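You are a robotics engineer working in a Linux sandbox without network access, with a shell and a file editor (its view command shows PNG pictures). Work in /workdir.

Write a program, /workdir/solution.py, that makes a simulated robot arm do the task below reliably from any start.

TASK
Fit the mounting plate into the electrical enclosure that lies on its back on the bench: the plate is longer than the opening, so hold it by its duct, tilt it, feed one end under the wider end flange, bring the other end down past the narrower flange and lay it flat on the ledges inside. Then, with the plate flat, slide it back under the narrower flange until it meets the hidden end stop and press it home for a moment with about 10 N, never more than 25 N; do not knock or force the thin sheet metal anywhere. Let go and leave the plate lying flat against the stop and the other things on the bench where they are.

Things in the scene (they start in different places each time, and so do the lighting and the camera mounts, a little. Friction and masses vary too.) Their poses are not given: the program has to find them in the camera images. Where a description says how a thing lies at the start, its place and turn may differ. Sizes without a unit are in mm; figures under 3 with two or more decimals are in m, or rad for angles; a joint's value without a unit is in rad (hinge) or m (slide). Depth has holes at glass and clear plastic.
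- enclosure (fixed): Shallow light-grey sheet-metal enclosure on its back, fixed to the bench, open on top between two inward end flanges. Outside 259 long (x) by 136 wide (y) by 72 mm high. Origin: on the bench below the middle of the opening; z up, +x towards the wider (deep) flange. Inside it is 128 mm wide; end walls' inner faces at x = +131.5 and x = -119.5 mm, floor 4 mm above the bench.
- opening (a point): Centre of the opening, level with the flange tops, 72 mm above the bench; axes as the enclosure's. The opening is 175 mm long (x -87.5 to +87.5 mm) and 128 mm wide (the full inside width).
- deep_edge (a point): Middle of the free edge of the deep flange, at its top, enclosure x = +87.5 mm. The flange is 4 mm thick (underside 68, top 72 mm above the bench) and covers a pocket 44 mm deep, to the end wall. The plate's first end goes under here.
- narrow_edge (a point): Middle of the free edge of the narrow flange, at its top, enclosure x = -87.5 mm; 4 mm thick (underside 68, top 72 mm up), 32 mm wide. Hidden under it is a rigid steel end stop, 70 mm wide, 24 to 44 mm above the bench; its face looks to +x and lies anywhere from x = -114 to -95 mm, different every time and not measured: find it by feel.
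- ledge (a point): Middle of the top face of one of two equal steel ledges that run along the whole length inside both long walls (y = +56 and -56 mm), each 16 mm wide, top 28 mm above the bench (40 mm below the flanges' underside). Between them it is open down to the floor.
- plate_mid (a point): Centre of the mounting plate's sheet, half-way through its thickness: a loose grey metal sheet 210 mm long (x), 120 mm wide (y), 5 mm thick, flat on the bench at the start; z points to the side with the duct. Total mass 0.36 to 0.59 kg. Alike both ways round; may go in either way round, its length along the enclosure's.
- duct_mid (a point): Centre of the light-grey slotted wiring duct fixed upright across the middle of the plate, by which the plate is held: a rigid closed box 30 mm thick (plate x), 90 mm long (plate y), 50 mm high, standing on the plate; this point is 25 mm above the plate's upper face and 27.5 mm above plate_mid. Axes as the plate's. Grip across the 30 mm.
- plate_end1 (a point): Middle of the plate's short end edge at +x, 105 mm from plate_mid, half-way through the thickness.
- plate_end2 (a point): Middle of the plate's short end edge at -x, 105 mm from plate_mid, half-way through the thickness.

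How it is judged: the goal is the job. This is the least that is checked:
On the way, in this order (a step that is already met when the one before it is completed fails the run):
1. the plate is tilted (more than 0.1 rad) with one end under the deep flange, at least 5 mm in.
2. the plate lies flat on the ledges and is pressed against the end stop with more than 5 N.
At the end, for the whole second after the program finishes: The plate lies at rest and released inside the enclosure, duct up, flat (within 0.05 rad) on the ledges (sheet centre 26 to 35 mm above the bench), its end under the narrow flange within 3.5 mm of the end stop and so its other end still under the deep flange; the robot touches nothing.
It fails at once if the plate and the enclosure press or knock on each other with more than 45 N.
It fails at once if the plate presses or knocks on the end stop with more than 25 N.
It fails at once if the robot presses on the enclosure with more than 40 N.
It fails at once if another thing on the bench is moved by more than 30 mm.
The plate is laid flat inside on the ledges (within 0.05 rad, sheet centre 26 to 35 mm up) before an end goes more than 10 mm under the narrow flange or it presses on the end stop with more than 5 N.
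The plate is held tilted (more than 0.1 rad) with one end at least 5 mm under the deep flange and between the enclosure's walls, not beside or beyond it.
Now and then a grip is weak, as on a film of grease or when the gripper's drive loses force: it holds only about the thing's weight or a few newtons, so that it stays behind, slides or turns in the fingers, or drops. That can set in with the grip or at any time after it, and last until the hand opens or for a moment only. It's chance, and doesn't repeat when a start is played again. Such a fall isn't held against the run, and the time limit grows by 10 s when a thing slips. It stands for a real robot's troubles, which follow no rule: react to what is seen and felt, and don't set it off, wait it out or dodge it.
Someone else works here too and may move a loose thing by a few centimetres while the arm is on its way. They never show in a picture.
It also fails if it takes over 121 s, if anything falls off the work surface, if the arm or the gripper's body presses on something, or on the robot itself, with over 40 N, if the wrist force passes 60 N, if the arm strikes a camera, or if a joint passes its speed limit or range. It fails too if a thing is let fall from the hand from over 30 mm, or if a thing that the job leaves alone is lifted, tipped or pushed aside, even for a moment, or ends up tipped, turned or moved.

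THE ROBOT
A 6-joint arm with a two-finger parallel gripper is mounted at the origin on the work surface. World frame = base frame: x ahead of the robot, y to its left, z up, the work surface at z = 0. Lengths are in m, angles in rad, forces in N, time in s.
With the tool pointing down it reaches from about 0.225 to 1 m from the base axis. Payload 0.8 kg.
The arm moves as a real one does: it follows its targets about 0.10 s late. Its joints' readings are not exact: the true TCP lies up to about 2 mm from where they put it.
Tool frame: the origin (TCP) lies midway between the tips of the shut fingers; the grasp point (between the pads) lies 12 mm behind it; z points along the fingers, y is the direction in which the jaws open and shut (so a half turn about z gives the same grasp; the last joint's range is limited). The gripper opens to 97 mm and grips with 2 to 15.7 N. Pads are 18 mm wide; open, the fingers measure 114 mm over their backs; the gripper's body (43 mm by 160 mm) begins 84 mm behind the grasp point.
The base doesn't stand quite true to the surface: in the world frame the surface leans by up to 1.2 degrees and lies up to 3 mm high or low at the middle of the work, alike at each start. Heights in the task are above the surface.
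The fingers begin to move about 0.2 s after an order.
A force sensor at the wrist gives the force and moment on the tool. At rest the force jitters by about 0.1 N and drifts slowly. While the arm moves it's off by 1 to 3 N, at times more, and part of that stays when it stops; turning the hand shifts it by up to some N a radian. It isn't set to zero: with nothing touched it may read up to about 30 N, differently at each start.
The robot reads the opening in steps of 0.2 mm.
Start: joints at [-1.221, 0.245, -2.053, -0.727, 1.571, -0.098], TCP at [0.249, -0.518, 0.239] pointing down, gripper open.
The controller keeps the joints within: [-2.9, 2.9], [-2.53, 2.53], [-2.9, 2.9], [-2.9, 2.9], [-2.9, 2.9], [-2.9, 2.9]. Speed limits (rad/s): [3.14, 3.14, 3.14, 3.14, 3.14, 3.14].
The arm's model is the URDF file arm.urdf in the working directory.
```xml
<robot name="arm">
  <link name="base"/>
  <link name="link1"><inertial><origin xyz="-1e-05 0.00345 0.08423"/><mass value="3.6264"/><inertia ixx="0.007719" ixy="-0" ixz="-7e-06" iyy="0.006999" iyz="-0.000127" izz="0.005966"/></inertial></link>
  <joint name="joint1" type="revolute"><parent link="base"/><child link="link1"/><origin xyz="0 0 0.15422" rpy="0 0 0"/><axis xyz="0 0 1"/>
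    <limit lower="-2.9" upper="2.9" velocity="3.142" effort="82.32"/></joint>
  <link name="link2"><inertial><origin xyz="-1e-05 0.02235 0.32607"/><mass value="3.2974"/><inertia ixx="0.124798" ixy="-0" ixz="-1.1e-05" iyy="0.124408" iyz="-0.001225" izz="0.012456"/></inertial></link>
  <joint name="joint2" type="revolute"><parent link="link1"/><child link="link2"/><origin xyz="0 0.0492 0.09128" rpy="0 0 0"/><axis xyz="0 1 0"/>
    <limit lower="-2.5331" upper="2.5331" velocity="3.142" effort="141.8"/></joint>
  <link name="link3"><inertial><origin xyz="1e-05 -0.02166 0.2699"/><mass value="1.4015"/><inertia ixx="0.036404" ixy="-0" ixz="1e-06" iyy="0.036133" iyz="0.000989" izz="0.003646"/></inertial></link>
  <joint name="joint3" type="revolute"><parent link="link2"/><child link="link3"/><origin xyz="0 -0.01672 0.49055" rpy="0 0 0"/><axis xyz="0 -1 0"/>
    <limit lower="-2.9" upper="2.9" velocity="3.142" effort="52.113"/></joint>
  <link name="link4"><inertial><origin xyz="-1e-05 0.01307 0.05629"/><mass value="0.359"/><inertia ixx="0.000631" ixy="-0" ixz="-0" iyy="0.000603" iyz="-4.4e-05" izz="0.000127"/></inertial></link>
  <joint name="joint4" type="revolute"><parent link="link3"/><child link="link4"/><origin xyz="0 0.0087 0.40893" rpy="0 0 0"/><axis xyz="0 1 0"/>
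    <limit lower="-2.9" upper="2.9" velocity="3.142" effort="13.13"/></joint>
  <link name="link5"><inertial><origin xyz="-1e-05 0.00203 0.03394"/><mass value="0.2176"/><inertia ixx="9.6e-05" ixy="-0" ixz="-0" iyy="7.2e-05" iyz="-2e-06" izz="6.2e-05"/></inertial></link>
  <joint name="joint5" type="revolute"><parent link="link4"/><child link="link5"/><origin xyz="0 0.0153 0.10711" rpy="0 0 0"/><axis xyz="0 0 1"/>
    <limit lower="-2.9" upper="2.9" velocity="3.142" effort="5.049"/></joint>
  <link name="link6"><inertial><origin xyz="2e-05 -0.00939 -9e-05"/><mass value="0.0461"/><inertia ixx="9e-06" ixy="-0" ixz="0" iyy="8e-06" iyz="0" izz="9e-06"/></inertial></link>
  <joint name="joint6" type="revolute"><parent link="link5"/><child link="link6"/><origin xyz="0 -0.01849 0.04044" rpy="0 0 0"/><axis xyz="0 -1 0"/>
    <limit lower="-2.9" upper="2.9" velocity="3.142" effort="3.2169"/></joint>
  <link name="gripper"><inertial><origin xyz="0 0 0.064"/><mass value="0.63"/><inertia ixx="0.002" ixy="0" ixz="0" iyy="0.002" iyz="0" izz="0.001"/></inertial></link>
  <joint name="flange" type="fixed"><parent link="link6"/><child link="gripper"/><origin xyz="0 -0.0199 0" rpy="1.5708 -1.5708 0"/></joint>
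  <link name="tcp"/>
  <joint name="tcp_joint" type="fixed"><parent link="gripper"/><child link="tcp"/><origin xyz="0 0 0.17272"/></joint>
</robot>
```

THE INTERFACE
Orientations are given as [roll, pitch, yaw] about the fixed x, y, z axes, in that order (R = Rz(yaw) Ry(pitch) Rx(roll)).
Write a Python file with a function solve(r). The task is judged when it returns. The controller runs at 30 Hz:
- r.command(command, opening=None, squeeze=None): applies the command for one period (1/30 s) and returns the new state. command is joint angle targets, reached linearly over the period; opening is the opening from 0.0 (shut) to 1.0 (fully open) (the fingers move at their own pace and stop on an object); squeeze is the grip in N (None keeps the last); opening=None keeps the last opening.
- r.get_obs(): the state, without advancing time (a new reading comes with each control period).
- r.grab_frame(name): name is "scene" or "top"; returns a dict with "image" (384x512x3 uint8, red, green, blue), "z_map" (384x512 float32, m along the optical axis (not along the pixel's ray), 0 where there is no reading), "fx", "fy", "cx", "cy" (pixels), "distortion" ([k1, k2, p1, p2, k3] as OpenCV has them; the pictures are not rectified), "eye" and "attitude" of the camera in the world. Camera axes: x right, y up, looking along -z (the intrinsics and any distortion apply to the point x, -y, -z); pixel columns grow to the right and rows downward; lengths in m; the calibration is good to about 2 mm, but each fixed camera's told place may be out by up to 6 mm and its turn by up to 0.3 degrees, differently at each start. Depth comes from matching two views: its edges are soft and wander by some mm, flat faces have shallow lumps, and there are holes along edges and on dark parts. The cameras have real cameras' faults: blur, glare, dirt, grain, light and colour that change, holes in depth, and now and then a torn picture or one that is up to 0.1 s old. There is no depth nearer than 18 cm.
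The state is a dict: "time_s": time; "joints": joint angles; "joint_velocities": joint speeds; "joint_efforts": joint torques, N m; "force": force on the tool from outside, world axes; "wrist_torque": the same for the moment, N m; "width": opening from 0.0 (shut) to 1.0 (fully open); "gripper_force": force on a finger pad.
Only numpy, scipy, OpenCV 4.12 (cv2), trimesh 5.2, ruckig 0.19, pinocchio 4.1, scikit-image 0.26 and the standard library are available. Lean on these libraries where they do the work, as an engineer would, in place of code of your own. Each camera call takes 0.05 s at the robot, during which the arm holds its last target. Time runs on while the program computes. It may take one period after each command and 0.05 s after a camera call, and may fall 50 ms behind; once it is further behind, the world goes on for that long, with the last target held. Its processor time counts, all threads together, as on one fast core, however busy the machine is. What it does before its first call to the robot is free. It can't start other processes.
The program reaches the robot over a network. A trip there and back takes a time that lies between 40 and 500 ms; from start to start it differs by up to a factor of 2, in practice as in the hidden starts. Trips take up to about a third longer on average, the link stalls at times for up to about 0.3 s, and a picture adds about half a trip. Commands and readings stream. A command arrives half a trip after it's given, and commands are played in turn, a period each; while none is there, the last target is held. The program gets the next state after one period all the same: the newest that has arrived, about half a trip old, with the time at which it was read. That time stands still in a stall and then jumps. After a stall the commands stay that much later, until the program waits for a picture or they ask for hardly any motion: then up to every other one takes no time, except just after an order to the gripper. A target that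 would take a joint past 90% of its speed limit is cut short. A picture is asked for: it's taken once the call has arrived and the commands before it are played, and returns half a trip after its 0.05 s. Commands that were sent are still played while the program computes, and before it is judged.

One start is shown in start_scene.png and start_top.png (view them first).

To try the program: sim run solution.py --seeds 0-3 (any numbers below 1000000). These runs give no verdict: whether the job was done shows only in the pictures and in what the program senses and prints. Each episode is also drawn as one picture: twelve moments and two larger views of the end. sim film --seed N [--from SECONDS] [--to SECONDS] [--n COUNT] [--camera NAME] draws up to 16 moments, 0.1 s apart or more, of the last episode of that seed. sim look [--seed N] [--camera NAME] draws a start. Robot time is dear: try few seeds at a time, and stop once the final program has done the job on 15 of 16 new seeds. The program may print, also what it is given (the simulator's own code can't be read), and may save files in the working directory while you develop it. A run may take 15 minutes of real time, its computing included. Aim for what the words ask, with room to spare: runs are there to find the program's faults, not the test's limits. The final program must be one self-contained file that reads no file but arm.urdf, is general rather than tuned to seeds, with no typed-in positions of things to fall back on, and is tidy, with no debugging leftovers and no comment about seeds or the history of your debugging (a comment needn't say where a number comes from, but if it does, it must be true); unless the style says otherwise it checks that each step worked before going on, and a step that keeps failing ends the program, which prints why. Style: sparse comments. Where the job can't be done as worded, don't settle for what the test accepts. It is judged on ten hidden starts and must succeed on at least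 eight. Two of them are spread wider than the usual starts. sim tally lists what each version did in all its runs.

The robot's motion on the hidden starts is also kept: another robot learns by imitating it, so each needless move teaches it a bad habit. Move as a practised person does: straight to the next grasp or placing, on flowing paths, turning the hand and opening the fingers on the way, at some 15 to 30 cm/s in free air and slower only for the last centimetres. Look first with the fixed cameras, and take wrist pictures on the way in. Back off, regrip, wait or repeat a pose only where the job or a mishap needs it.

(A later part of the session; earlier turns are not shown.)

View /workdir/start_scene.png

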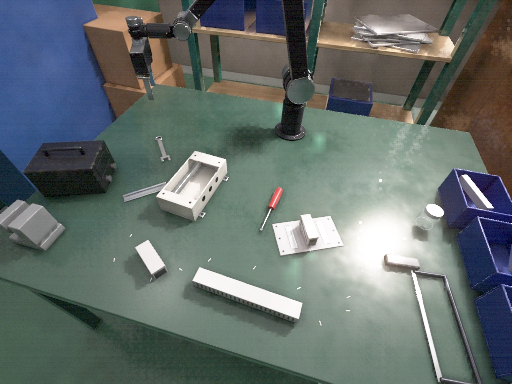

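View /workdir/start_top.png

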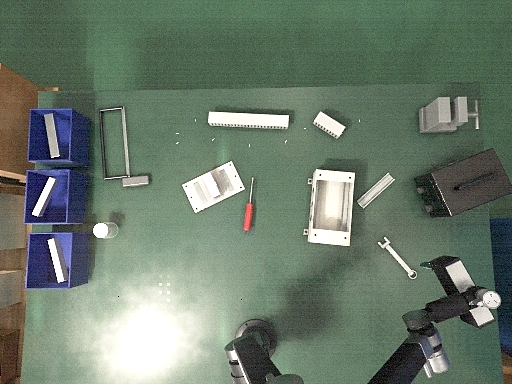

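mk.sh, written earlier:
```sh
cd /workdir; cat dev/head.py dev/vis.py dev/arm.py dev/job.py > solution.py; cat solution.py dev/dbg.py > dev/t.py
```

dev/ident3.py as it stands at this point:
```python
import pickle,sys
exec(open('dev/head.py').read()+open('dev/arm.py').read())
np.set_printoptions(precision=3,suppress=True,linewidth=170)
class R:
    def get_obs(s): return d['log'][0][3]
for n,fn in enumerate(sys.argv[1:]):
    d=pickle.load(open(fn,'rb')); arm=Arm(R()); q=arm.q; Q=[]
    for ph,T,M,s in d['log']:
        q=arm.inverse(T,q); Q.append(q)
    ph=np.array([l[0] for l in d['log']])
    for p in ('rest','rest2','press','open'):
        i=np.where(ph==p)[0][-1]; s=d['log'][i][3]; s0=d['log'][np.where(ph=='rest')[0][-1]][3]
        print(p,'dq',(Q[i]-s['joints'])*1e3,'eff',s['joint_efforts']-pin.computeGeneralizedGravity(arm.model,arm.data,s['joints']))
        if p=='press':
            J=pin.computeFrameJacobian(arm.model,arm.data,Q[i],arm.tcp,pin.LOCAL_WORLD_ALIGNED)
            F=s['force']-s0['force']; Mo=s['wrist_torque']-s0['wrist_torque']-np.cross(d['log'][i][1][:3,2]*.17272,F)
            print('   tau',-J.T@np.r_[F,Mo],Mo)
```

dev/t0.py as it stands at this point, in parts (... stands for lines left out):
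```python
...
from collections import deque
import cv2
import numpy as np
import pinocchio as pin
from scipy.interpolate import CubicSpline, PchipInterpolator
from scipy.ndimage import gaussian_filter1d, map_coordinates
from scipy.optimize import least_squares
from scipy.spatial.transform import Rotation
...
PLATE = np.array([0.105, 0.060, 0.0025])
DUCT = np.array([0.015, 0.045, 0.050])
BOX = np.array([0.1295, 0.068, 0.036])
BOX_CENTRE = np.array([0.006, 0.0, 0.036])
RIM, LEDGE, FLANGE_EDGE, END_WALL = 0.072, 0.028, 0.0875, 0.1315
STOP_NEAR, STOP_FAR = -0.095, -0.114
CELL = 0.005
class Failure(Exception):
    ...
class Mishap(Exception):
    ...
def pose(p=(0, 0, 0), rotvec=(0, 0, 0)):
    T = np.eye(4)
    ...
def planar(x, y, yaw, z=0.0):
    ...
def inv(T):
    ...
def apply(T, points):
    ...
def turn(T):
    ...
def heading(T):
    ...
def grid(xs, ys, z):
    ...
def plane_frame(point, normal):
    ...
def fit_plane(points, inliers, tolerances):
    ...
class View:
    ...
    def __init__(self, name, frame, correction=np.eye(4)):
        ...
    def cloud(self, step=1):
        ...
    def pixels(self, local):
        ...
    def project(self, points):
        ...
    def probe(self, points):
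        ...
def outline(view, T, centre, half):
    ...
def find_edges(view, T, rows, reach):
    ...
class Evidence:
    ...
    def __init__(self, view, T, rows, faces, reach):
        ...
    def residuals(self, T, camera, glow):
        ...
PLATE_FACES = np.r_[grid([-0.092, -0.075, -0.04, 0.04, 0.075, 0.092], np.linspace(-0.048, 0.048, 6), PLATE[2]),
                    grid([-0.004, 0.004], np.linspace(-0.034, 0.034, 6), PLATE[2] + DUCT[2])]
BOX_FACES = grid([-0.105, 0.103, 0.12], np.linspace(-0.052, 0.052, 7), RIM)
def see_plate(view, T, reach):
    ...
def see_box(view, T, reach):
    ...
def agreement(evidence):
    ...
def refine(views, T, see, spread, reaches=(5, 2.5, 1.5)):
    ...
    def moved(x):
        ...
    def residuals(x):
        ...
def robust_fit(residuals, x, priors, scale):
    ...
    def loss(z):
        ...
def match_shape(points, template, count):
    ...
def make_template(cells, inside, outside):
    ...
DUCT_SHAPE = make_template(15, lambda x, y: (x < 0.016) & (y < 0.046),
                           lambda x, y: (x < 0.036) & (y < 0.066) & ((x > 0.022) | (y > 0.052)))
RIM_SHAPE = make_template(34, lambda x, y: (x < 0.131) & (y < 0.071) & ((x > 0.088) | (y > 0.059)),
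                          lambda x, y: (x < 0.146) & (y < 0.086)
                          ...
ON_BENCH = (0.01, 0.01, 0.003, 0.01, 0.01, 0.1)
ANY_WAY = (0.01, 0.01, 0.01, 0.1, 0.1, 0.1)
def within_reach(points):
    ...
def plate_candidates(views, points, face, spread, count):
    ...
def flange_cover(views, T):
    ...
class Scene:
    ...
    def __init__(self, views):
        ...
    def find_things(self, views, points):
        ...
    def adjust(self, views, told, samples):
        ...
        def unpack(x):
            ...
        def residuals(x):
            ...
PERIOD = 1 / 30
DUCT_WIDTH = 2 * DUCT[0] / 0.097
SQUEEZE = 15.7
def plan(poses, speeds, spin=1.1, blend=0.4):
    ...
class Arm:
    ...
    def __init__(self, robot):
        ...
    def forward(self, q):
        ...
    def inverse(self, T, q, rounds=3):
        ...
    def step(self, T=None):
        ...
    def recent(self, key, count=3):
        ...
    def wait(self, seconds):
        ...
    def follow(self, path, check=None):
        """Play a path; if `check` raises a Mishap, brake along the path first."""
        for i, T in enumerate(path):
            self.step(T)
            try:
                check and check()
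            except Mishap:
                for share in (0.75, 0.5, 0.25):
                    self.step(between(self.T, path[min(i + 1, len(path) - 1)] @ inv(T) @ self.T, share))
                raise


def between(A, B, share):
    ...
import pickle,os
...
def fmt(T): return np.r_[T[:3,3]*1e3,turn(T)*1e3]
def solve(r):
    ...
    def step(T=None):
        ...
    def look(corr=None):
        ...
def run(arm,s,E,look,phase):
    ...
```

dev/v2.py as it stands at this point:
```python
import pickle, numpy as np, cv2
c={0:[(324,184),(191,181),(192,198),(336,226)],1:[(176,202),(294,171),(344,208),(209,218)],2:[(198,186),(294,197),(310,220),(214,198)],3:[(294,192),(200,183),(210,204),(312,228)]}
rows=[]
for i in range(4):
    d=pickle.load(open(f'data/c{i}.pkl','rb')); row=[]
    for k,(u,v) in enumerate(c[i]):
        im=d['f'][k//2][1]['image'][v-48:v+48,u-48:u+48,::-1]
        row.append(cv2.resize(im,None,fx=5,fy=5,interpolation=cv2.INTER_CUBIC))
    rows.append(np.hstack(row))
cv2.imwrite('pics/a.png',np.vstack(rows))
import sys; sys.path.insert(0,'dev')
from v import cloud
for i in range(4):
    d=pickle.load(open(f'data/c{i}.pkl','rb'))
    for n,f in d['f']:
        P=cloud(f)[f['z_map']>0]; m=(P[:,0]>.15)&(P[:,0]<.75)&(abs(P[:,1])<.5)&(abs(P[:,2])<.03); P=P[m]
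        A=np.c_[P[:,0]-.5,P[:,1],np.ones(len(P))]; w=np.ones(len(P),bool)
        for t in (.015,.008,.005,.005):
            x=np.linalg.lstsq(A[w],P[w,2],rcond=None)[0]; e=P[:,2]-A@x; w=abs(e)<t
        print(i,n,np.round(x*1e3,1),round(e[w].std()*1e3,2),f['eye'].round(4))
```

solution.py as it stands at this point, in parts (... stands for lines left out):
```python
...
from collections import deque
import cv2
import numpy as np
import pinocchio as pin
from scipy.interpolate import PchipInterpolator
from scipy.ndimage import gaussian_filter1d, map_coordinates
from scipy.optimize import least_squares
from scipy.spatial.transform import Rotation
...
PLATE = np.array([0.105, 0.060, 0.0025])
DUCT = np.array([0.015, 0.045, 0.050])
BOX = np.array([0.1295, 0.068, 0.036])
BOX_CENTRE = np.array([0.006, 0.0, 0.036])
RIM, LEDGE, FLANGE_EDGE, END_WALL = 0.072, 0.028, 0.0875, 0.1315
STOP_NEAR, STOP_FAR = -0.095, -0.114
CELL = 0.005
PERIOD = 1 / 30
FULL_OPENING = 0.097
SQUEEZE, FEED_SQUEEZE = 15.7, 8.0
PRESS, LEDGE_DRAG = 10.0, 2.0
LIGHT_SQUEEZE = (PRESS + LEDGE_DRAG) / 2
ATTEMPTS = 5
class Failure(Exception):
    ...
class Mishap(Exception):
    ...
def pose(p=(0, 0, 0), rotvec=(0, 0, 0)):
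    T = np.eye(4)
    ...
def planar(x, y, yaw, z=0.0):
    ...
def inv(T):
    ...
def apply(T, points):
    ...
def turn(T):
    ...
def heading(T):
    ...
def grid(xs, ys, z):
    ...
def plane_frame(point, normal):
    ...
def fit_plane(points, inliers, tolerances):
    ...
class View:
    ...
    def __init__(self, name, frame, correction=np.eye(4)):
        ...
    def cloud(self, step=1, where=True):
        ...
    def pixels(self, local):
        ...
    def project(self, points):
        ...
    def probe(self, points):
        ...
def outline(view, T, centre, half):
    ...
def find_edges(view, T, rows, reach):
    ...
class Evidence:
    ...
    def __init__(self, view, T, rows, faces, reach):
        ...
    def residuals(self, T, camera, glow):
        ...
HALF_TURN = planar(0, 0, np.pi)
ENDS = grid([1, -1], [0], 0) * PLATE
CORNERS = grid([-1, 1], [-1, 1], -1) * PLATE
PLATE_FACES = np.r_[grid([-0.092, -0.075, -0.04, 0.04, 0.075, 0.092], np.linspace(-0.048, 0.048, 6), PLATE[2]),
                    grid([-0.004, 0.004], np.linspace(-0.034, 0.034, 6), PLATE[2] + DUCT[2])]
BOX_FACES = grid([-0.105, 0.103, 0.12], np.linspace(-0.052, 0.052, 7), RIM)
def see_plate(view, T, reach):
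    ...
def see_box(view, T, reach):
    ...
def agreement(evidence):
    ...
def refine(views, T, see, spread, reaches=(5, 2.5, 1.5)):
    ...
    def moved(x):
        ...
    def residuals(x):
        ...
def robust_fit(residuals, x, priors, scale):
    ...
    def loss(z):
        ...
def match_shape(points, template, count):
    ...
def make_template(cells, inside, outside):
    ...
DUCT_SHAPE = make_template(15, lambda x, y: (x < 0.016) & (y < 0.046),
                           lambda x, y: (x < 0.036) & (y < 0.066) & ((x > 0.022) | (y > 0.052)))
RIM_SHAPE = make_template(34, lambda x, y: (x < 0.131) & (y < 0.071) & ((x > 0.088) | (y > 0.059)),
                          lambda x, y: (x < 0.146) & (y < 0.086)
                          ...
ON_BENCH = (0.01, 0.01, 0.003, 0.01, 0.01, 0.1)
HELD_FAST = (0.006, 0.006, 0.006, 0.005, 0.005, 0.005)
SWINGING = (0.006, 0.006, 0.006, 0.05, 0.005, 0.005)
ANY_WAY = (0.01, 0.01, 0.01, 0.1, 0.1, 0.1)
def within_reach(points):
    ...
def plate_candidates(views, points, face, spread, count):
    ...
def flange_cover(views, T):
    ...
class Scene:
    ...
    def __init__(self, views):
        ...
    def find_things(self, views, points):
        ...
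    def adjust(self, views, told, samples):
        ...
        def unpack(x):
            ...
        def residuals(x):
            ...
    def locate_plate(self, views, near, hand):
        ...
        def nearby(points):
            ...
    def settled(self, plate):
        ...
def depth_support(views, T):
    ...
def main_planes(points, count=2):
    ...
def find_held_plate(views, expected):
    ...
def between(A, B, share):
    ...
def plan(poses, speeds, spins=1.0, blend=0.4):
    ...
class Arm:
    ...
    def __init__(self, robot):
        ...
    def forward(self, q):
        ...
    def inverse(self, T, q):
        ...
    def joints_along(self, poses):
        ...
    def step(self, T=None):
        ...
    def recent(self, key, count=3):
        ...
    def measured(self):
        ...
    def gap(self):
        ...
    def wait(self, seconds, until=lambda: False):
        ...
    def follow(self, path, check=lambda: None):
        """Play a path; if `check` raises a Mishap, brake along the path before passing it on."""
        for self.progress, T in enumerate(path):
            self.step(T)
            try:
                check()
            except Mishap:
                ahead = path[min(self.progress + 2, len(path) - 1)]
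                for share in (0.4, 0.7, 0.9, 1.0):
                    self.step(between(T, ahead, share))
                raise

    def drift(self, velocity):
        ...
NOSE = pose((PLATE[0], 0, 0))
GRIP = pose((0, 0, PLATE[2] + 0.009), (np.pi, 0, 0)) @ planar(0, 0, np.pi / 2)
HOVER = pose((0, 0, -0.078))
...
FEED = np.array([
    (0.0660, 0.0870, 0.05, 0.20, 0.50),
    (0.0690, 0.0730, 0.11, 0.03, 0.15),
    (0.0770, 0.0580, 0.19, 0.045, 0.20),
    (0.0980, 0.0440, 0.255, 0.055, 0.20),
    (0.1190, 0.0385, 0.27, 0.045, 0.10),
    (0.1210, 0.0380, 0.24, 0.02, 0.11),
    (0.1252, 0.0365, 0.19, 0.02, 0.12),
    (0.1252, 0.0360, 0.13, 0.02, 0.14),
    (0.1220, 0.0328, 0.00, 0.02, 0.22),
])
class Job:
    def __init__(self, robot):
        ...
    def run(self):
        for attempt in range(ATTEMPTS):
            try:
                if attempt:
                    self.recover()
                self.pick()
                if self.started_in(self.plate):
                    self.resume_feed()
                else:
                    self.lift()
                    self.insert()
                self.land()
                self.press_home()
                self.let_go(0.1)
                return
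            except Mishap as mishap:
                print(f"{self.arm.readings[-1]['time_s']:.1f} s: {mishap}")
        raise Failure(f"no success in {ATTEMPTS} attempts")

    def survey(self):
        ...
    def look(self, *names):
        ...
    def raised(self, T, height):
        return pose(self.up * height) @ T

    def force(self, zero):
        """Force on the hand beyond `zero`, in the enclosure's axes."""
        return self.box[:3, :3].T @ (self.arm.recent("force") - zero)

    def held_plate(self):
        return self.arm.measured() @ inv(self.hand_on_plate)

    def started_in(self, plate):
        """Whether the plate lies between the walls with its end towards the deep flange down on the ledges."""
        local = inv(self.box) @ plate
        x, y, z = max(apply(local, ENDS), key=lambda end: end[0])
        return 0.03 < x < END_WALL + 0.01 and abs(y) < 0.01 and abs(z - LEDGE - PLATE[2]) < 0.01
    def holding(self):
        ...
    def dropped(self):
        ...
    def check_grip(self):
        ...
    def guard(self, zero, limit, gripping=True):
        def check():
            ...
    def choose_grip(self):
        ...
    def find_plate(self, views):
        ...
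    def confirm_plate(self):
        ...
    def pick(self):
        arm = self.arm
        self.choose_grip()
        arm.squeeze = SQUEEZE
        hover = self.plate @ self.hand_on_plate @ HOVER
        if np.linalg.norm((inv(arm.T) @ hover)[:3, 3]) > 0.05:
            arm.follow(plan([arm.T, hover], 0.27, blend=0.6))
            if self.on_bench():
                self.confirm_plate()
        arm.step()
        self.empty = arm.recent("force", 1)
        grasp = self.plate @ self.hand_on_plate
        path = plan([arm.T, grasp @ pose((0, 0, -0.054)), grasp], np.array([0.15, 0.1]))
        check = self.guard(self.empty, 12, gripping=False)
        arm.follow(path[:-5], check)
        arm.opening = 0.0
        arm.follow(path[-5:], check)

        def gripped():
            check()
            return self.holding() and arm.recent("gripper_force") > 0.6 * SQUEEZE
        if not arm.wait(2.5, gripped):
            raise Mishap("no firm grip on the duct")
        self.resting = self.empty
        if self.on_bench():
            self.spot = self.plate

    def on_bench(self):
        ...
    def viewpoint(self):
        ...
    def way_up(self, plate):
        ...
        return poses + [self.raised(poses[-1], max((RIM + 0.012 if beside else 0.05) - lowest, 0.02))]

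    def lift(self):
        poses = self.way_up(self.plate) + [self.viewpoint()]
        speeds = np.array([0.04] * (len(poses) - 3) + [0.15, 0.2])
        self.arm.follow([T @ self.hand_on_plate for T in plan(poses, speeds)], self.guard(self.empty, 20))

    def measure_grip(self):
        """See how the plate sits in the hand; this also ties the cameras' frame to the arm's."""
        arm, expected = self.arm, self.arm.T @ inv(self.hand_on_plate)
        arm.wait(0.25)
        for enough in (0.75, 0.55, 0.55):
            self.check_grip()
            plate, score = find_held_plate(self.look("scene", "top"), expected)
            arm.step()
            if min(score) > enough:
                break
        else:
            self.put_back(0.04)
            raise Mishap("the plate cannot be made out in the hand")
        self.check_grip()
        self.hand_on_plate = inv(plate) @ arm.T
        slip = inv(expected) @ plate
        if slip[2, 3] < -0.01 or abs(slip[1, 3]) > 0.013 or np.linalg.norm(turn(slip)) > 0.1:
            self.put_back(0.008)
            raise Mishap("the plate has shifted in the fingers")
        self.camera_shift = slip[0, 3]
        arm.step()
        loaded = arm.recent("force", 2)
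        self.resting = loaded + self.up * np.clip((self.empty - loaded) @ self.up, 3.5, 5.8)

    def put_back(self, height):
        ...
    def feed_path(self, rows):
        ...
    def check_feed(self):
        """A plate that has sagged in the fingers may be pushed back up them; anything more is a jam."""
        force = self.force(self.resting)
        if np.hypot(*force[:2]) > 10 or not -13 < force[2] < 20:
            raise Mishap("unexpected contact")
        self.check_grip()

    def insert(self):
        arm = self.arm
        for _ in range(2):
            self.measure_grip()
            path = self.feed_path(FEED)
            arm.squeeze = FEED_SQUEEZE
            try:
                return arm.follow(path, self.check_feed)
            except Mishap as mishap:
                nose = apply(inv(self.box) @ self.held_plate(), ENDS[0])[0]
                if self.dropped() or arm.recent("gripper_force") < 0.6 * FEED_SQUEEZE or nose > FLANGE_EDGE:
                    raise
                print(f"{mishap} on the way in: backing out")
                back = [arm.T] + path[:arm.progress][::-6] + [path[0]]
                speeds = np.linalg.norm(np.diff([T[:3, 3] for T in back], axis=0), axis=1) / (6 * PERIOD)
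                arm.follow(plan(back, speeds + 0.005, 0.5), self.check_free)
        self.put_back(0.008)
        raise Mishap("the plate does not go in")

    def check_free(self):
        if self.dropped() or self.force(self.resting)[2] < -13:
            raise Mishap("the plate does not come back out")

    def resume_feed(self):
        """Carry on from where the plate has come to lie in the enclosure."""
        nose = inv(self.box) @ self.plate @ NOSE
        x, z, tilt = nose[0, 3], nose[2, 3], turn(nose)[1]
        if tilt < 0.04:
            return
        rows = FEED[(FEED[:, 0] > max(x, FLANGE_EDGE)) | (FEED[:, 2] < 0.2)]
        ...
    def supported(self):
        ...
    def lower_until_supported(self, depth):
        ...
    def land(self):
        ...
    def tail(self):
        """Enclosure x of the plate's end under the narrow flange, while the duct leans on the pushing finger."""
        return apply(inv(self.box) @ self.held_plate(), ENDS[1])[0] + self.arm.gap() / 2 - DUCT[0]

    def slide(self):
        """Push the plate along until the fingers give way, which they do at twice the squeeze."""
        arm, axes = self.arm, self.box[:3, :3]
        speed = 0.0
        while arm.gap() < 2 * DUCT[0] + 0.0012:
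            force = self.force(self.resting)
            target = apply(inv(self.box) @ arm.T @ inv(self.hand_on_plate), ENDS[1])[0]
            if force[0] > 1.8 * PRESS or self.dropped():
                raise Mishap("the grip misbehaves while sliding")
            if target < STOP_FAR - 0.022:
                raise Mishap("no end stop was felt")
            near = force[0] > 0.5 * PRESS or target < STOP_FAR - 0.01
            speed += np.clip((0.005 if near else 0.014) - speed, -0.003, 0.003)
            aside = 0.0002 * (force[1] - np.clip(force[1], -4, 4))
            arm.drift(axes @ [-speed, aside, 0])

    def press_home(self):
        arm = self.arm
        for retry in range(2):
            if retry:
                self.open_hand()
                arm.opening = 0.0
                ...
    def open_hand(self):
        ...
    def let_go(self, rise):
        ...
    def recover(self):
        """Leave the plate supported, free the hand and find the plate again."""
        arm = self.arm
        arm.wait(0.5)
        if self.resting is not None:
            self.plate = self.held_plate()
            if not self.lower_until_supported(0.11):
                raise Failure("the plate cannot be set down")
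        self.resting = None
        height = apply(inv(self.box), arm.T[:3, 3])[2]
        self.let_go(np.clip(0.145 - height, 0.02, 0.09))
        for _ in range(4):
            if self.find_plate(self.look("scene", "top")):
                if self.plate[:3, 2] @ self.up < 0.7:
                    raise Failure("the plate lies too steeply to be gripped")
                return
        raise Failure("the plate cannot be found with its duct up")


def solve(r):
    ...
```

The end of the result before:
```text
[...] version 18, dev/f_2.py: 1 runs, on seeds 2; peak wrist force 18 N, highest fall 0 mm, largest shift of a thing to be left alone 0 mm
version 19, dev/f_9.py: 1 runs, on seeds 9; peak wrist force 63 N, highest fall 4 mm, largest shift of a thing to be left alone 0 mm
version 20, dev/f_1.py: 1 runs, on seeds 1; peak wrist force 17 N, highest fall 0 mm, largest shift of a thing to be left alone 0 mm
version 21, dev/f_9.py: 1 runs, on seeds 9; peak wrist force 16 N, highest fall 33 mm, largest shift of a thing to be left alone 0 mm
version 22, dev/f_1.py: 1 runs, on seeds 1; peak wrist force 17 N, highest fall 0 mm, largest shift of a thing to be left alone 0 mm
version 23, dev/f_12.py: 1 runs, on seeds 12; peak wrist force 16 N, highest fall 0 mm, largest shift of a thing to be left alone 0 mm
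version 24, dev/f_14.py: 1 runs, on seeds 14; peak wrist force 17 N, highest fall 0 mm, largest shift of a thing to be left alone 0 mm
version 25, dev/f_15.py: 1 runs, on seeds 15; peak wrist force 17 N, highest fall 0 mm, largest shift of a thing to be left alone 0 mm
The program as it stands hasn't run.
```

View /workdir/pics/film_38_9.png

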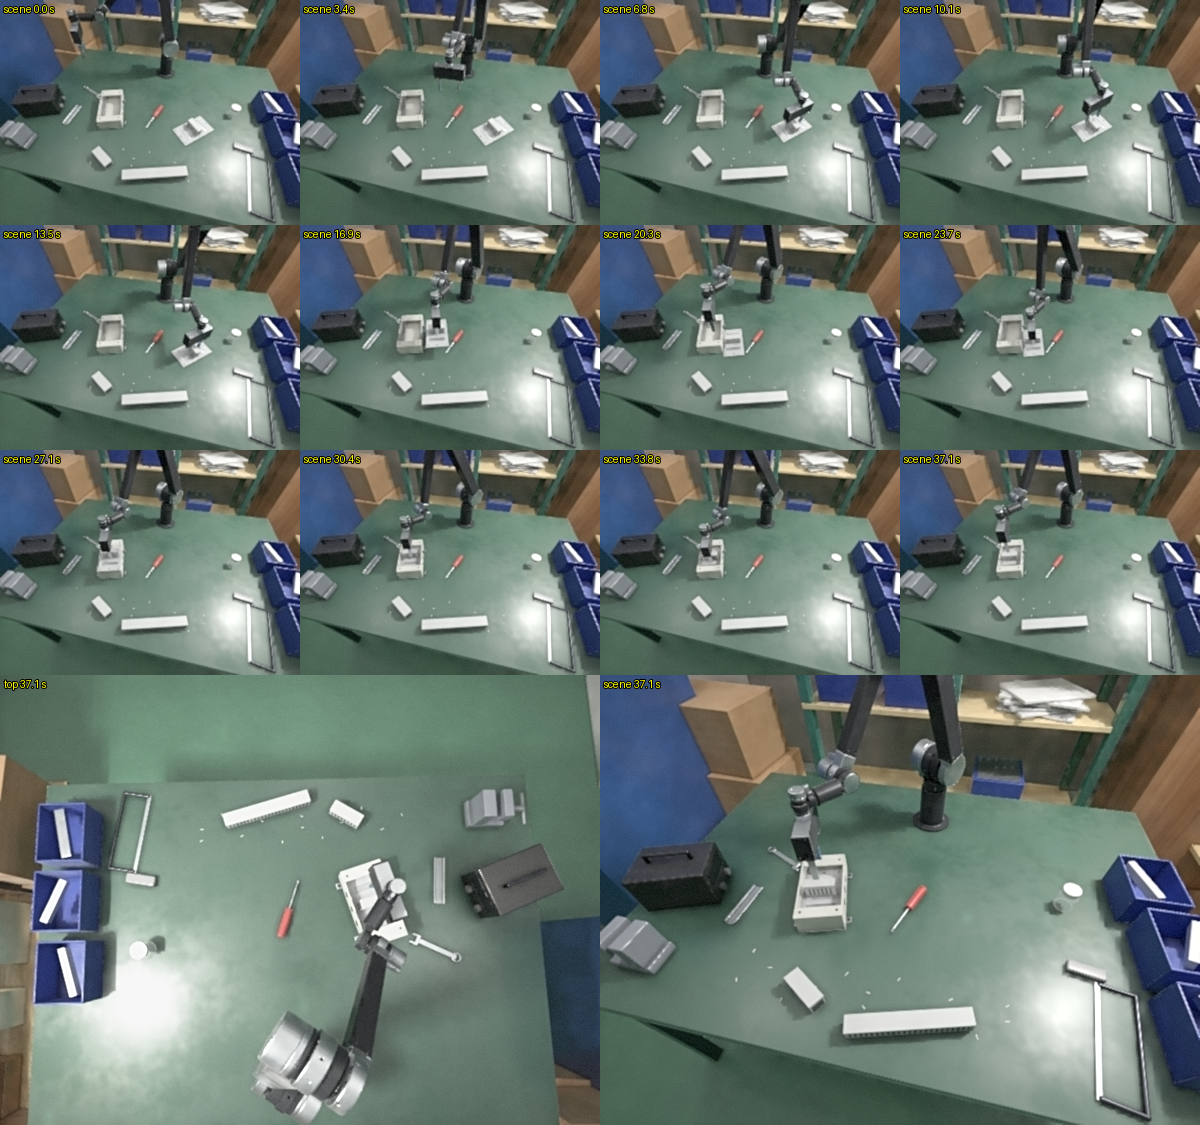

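```bash
cd /workdir; python - <<'E'
s=open('dev/job.py').read()
a=s.index("    def insert(self)"); b=s.index("    def check_free")
s=s[:a]+'''    def insert(self):
        arm = self.arm
        for _ in range(2):
            self.measure_grip()
            path = self.feed_path(FEED)
            inside = next(i for i, T in enumerate(path) if self.end_position(T, 0)[2] < RIM - 0.01)
            try:
                arm.follow(path[:inside], self.check_feed)
                arm.squeeze = FEED_SQUEEZE
                arm.follow(path[inside:], self.check_feed)
                return
            except Mishap as mishap:
                if (self.dropped() or arm.recent("gripper_force") < 0.6 * FEED_SQUEEZE
                        or self.end_position(arm.measured(), 0)[0] > FLANGE_EDGE):
                    raise
                print(f"{mishap} on the way in: backing out")
                reached = np.argmin([np.linalg.norm(T[:3, 3] - arm.T[:3, 3]) for T in path])
                back = [arm.T] + path[:reached][::-6] + [path[0]]
                speeds = np.linalg.norm(np.diff([T[:3, 3] for T in back], axis=0), axis=1) / (6 * PERIOD)
                arm.squeeze = SQUEEZE
                arm.follow(plan(back, speeds + 0.005, 0.5), self.check_free)
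        self.put_back(0.008)
        raise Mishap("the plate does not go in")

'''+s[b:]
s=s.replace('''    def held_plate(self):
        return self.arm.measured() @ inv(self.hand_on_plate)
''','''    def end_position(self, hand, end):
        """Where a hand pose puts the plate's leading (0) or trailing (1) end in the enclosure."""
        return apply(inv(self.box) @ hand @ inv(self.hand_on_plate), ENDS[end])
''')
s=s.replace("apply(inv(self.box) @ self.held_plate(), ENDS[1])[0]","self.end_position(self.arm.measured(), 1)[0]")
s=s.replace("apply(inv(self.box) @ arm.T @ inv(self.hand_on_plate), ENDS[1])[0]","self.end_position(arm.T, 1)[0]")
s=s.replace("self.plate = self.held_plate()","self.plate = arm.measured() @ inv(self.hand_on_plate)")
a=s.index("        hover = self.plate @"); b=s.index("        check = self.guard(self.empty, 12")
s=s[:a]+'''        hover = self.plate @ self.hand_on_plate @ HOVER
        if np.linalg.norm(hover[:3, 3] - arm.T[:3, 3]) > 0.15:
            arm.follow(plan([arm.T, hover], 0.27, blend=0.6))
            if self.on_bench():
                self.confirm_plate()
        arm.step()
        self.empty = arm.recent("force", 1)
        grasp = self.plate @ self.hand_on_plate
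        via = [grasp @ HOVER] if np.linalg.norm(((grasp @ HOVER) - arm.T)[:2, 3]) > 0.045 else []
        path = plan([arm.T, *via, grasp @ pose((0, 0, -0.054)), grasp], np.array([0.2] * len(via) + [0.15, 0.1]))
'''+s[b:]
open('dev/job.py','w').write(s)
s=open('dev/arm.py').read()
s=s.replace('for self.progress, T in','for i, T in').replace('self.progress + 2','i + 2')
open('dev/arm.py','w').write(s)
E
sh dev/mk.sh; cat > dev/held.py <<'E'
import pickle,glob,os
exec(open('solution.py').read())
np.set_printoptions(precision=1,suppress=True,linewidth=200,formatter={'float':'{:5.1f}'.format})
f6=lambda T:np.r_[T[:3,3]*1e3,turn(T)*1e3]
for fn in sorted(glob.glob('data/r_*_*.pkl'),key=os.path.getmtime):
    d=pickle.load(open(fn,'rb')); fr=[f for f in d['frames'] if f[0]=='measure_grip'][:2]
    if len(fr)<2: continue
    G=[l[4] for l in d['log'] if l[0]=='measure_grip'][0]; ex=fr[0][3]@inv(G)
    vs=[View(n,f,d['corr'][n]) for _,n,f,_ in fr]
    out=[refine(v,ex,see_plate,HELD_FAST) for v in ([vs[0]],[vs[1]],vs)]
    line=' '.join(str(f6(inv(ex)@T)[[0,1,2,5]])+'%.2f'%s[0] for T,s in out)
    end=[f for f in d['frames'] if f[0]=='end']
    if end:
        L=[l for l in d['log'] if l[0]=='press_home'][-1]; E=d['E']
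        P=inv(E)@L[2]@inv(L[4]); x=P[0,3]+L[3]['width']*.097/2-.015
        vs=[View(n,f,d['corr'][n]) for _,n,f,_ in end]
        pts=apply(inv(E),np.concatenate([v.cloud() for v in vs[:]]))
        m=(abs(pts[:,0]-x)<.03)&(abs(pts[:,1])<.035)&(abs(pts[:,2]-.083)<.005)
        sh=(abs(abs(pts[:,0]-x)-.05)<.015)&(abs(pts[:,1])<.045)&(abs(pts[:,2]-.033)<.012)
        line+='  end dx %.1f sheet z %.1f'%((np.mean(np.percentile(pts[m,0],[5,95]))-x)*1e3,np.median(pts[sh,2])*1e3)
    print(fn[7:14],line)
E
python dev/held.py
```

```text
477_236 [ -1.0  -1.5   0.1   1.2]0.96 [ -1.3  -1.9   0.7   0.8]0.96 [ -1.3  -1.8   0.6   0.6]0.96  end dx -2.4 sheet z 33.6
507_98. [  0.1   2.0  -0.5  -4.9]0.96 [  0.9   0.7  -0.5   1.9]1.00 [  0.5   1.1  -0.4  -3.7]1.00  end dx -4.1 sheet z 34.6
469_259 [  1.4   2.8  -0.6  -2.5]1.00 [  0.4   2.3  -0.6   0.4]0.96 [  0.7   2.3   0.2  -0.6]0.98  end dx -1.9 sheet z 33.7
594_188 [  1.0   2.3  -0.9   1.2]0.96 [ -1.0   3.2   1.6  -3.3]0.96 [ -0.9   2.8   1.2  -0.6]0.96  end dx -3.2 sheet z 33.1
556_193 [ -1.1  -2.8   1.8  -1.3]1.00 [ -1.0  -1.3   1.7   0.2]1.00 [ -0.6  -1.8   0.5   0.4]1.00  end dx -3.7 sheet z 34.0
598_216 [  2.0   5.0  -0.1   2.8]0.96 [ -0.1   5.7  -0.2  -0.1]0.89 [  0.8   5.2   0.3   2.6]0.98  end dx -3.4 sheet z 33.8
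559_253 [ -0.8   0.3   2.4  -1.2]1.00 [ -1.8   0.8   2.6  -0.0]1.00 [ -1.5   0.6   2.8   0.2]0.98  end dx -4.7 sheet z 34.3
485_221 [  5.8  -3.1  -0.1  -1.1]0.93 [  2.9  -2.7  -0.0   0.1]0.93 [  3.7  -2.9   0.5  -0.2]0.91  end dx -2.7 sheet z 34.9
557_174 [ -0.1   0.4 -23.9  -2.3]1.00 [ -1.0   1.1 -20.7   0.7]1.00 [ -0.7   0.6 -23.7  -0.3]1.00  end dx -4.3 sheet z 33.0
539_133 [ -1.9  -0.7  -0.1  -2.6]0.96 [ -2.1  -0.4   1.6   0.2]0.96 [ -2.3  -0.6   0.3  -0.7]0.96  end dx -1.4 sheet z 33.4
580_219 [  2.7  -3.6   2.6   1.4]1.00 [  1.7  -3.0   0.2   0.1]0.96 [  2.3  -3.2   2.2   1.1]0.96  end dx -1.8 sheet z 34.4
577_236 [  5.4   2.5  -0.7  -1.6]1.00 [  1.9   1.8   1.1  -2.9]1.00 [  2.9   1.8   1.8  -1.9]1.00  end dx -3.0 sheet z 34.1
495_263 [  0.4  -1.2   0.6  -2.0]0.96 [ -0.1  -0.3   1.3  -2.5]0.92 [  0.0  -0.7   0.4  -1.6]0.94  end dx -2.5 sheet z 33.4
500_267 [ -1.3   0.5   1.0  -4.0]0.97 [ -2.0   0.8   1.2   0.5]0.96 [ -1.9   0.6   1.5  -2.2]0.95  end dx -1.2 sheet z 33.7
542_162 [  0.8  -2.3  -0.9   1.7]1.00 [  1.1  -1.6   0.5  -1.0]1.00 [  0.8  -1.9  -0.3   0.8]1.00  end dx -3.2 sheet z 33.5
560_226 [  1.2   0.6  -3.8   0.4]1.00 [ -0.7   1.5  -2.4  -1.7]1.00 [  0.2   1.1  -3.4   0.2]1.00  end dx -1.6 sheet z 34.6
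480_184 [ -0.9  -1.2   0.1   1.1]1.00 [ -0.6  -1.3   0.1  -0.4]1.00 [ -0.7  -1.2  -0.2   0.1]1.00  end dx -3.4 sheet z 32.7
440_286 [  1.0  -1.8   1.1  -0.3]1.00 [  0.3  -0.9   3.4  -0.5]1.00 [  0.4  -1.4   1.3  -0.7]1.00  end dx -3.8 sheet z 32.9
```

```bash
cd /workdir; cat solution.py - > dev/s.py <<'E'
import pickle
def solve(r):
    fs=[(n,r.grab_frame(n)) for n in ('scene','top')]
    vs=[View(n,f) for n,f in fs]; s=Scene(vs)
    pickle.dump(fs,open('/workdir/data/s_%d_%d.pkl'%(s.box[0,3]*1e3,abs(s.box[1,3])*1e3),'wb'))
    print('RES',s.sure,s.sharp,(s.box[:2,3]*1e3).round(),round(np.degrees(heading(s.box))%360),(s.plate[:2,3]*1e3).round(),'cover %.2f'%flange_cover(vs,s.box),np.round([agreement([see(v,T,2)])[0] for see,T in((see_box,s.box),(see_plate,s.plate)) for v in vs],2), 'y',[round(1e3*(inv(s.box)@refine([v],s.box,see_box,(.02,.02,1e-4,1e-4,1e-4,.1))[0])[1,3],1) for v in vs])
E
sim run dev/s.py --seeds 100-129 | grep -E "RES|rror|stopped"
```

```bash
cd /workdir; cat > dev/dry.py <<'E'
import pickle
exec(open('solution.py').read())
d=pickle.load(open('data/c0.pkl','rb')); vs=[View(n,f) for n,f in d['f'][:2]]; S=Scene(vs)
class R:
    def __init__(s): s.q=d['s']['joints']; s.t=0; s.vmax=np.zeros(6); s.qmax=np.zeros(6); s.o=1; s.path=[]
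    def get_obs(s): return dict(time_s=s.t,joints=s.q,force=np.zeros(3),width=max(s.o,.31),gripper_force=15.*(s.o==0))
    def command(s,q,opening,squeeze):
        s.vmax=np.maximum(s.vmax,abs(q-s.q)*30); s.qmax=np.maximum(s.qmax,abs(q)); s.q=q; s.t+=1/30; s.o=opening
        s.path.append(s.job.arm.T); return s.get_obs()
Job.survey=lambda s:S; Job.confirm_plate=lambda s:None
def mg(s): s.resting=np.zeros(3)
Job.measure_grip=mg
rng=np.random.default_rng(0); bad=0; V=[];Q=[];C=[]
for k in range(200):
    sg=rng.choice([-1,1])
    while 1:
        S.box=planar(rng.uniform(.36,.7),sg*rng.uniform(0,.38),np.pi+rng.uniform(-1,1)*(1.1 if k<120 else np.pi))
        S.plate=planar(rng.uniform(.36,.7),-sg*rng.uniform(0,.4),rng.uniform(-3.2,3.2),.0025)
        L=inv(S.box)@S.plate; pts=grid(np.linspace(-.105,.105,8),np.linspace(-.06,.06,5),0)
        if np.max(abs(apply(L,pts)-BOX_CENTRE)[:,:2]-BOX[:2],axis=1).min()>.025: break
    r=R(); j=r.job=Job(r)
    try:
        j.pick(); n=len(r.path); j.lift(); m=len(r.path); j.insert()
        c=min(np.max(abs(apply(inv(S.box)@T@inv(j.hand_on_plate),pts-[0,0,.0025])-BOX_CENTRE)-BOX,axis=1).min() for T in r.path[n:m])
        f=min(np.max(abs(apply(inv(S.box)@T,grid([0],np.linspace(-.057,.057,5),0))-BOX_CENTRE)-BOX,axis=1).min() for T in r.path[:n])
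        V.append(r.vmax);Q.append(r.qmax);C.append((c,f))
    except Failure as e: print(k,e,S.box[:2,3],heading(S.box),S.plate[:2,3],r.q.round(2),r.vmax.round(2))
print(np.max(V,0).round(2),np.percentile(V,90,axis=0).round(2),np.max(Q,0).round(2),np.min(C,0))
E
OMP_NUM_THREADS=1 python dev/dry.py
```

```text
    RES True True [575. 256.] 151 [ 472. -116.] cover 0.86 [0.87 0.94 1.   1.  ] y [np.float64(0.2), np.float64(-0.1)]
    RES True True [ 501. -261.] 186 [542. 212.] cover 0.77 [0.84 0.71 1.   1.  ] y [np.float64(-1.0), np.float64(0.8)]
    RES True True [501. 337.] 167 [ 458. -295.] cover 0.86 [0.98 0.88 1.   1.  ] y [np.float64(0.1), np.float64(0.5)]
    RES True True [ 466. -350.] 203 [500. 327.] cover 0.92 [0.79 0.6  0.47 1.  ] y [np.float64(-0.6), np.float64(-14.2)]
    RES True True [546. 155.] 156 [ 470. -239.] cover 0.75 [0.84 0.74 1.   1.  ] y [np.float64(-0.3), np.float64(0.5)]
    RES True True [454. 218.] 180 [ 525. -330.] cover 0.83 [0.78 0.77 1.   1.  ] y [np.float64(0.9), np.float64(-1.0)]
    RES True True [ 560. -223.] 178 [642.  77.] cover 0.68 [0.8  0.91 1.   1.  ] y [np.float64(-0.5), np.float64(0.2)]
    RES True True [475. 267.] 195 [ 511. -282.] cover 0.79 [0.94 0.88 1.   1.  ] y [np.float64(-0.1), np.float64(-0.5)]
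    RES True True [451. 249.] 170 [ 399. -323.] cover 0.77 [0.78 0.7  1.   1.  ] y [np.float64(0.1), np.float64(-0.3)]
    RES True True [ 460. -223.] 169 [409. 320.] cover 0.79 [0.92 0.52 0.67 1.  ] y [np.float64(0.1), np.float64(-0.4)]
    RES True True [ 584. -170.] 180 [505. 283.] cover 0.73 [0.92 0.93 1.   1.  ] y [np.float64(0.1), np.float64(-1.0)]
    RES True True [499. 213.] 190 [ 515. -181.] cover 0.91 [0.88 0.79 1.   1.  ] y [np.float64(0.5), np.float64(0.3)]
    RES True True [426. 309.] 149 [ 597. -114.] cover 0.83 [0.95 0.96 1.   1.  ] y [np.float64(-0.3), np.float64(0.1)]
    RES True True [490. 225.] 187 [ 475. -275.] cover 0.94 [0.81 0.75 1.   1.  ] y [np.float64(0.4), np.float64(0.4)]
    RES True True [ 437. -217.] 193 [427.  83.] cover 0.82 [0.86 0.84 1.   1.  ] y [np.float64(-1.1), np.float64(0.1)]
    RES True True [ 382. -311.] 200 [587. 158.] cover 0.72 [0.76 0.77 1.   1.  ] y [np.float64(-0.7), np.float64(-0.0)]
    RES True False [546. 280.] 208 [ 620. -236.] cover 0.86 [0.96 0.   1.   1.  ] y [np.float64(0.1), np.float64(-0.0)]
    RES True True [503. 165.] 171 [ 593. -165.] cover 0.91 [0.8  0.92 1.   1.  ] y [np.float64(0.2), np.float64(-0.3)]
    RES True True [ 440. -291.] 162 [440. 209.] cover 0.78 [0.68 0.73 1.   1.  ] y [np.float64(-0.6), np.float64(-0.4)]
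    RES True True [516. 247.] 157 [ 505. -246.] cover 0.92 [0.91 0.68 1.   1.  ] y [np.float64(-0.4), np.float64(0.8)]
    RES True True [573. 261.] 190 [ 452. -306.] cover 0.86 [0.88 0.84 1.   1.  ] y [np.float64(0.3), np.float64(-0.1)]
    RES True True [444. 277.] 185 [ 533. -130.] cover 0.75 [0.78 0.76 1.   1.  ] y [np.float64(0.3), np.float64(-0.2)]
    RES True True [456. 281.] 161 [ 534. -312.] cover 0.71 [0.94 0.68 1.   1.  ] y [np.float64(0.1), np.float64(-0.3)]
    RES True True [ 445. -318.] 160 [546.  94.] cover 0.78 [0.92 0.7  1.   1.  ] y [np.float64(-0.7), np.float64(0.2)]
    RES True True [ 526. -278.] 196 [622. 195.] cover 0.76 [0.85 0.71 0.97 1.  ] y [np.float64(-1.1), np.float64(0.0)]
    RES True True [593. 123.] 160 [ 459. -255.] cover 0.68 [0.93 1.   1.   1.  ] y [np.float64(-0.3), np.float64(0.1)]
    RES True True [503. 287.] 210 [ 555. -295.] cover 0.71 [0.92 0.66 1.   1.  ] y [np.float64(0.2), np.float64(-0.4)]
    RES True True [499. 148.] 206 [ 589. -211.] cover 0.70 [0.94 1.   1.   1.  ] y [np.float64(0.2), np.float64(0.1)]
    RES True True [ 522. -163.] 174 [445. 340.] cover 0.88 [0.94 0.98 1.   1.  ] y [np.float64(-1.0), np.float64(0.7)]
    RES True True [ 566. -197.] 204 [419. 304.] cover 0.76 [0.78 0.96 1.   1.  ] y [np.float64(-0.2), np.float64(-0.2)]
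```

```text
124 the path leaves the arm's range [ 0.47443005 -0.29044151] -1.4845567287586017 [0.54743485 0.06951549] [-0.12  0.45 -2.27 -1.15  1.57  2.87] [0.58 0.38 0.39 0.38 0.   1.13]
[0.88 0.7  0.8  0.72 0.24 2.28] [0.76 0.53 0.58 0.55 0.23 1.89] [1.22 0.91 2.87 2.29 1.84 2.77] [0.01700413 0.03458513]
```

```bash
cd /workdir; cat > dev/tv2.py <<'E'
import sys; sys.argv=sys.argv
__name__='x'
exec(open('dev/tv.py').read())
rows=[]
for pat in sys.argv[1:]:
    fs=pickle.load(open(glob.glob('data/s_%s*'%pat)[0],'rb')); vs=[View(n,f) for n,f in fs]; s=Scene(vs)
    rows.append(np.hstack([draw(v,T,kk) for v in vs for T,kk in((s.box,'b'),(s.plate,'p'))]))
cv2.imwrite('pics/a.png',np.vstack(rows))
E
ls data/s_46* data/s_54*; python dev/tv2.py 46?_3[45] 54?_2[78] 4[56]?_22[23]
```

View /workdir/pics/a.png

```text
data/s_466_350.pkl
data/s_545_155.pkl
data/s_545_280.pkl
```

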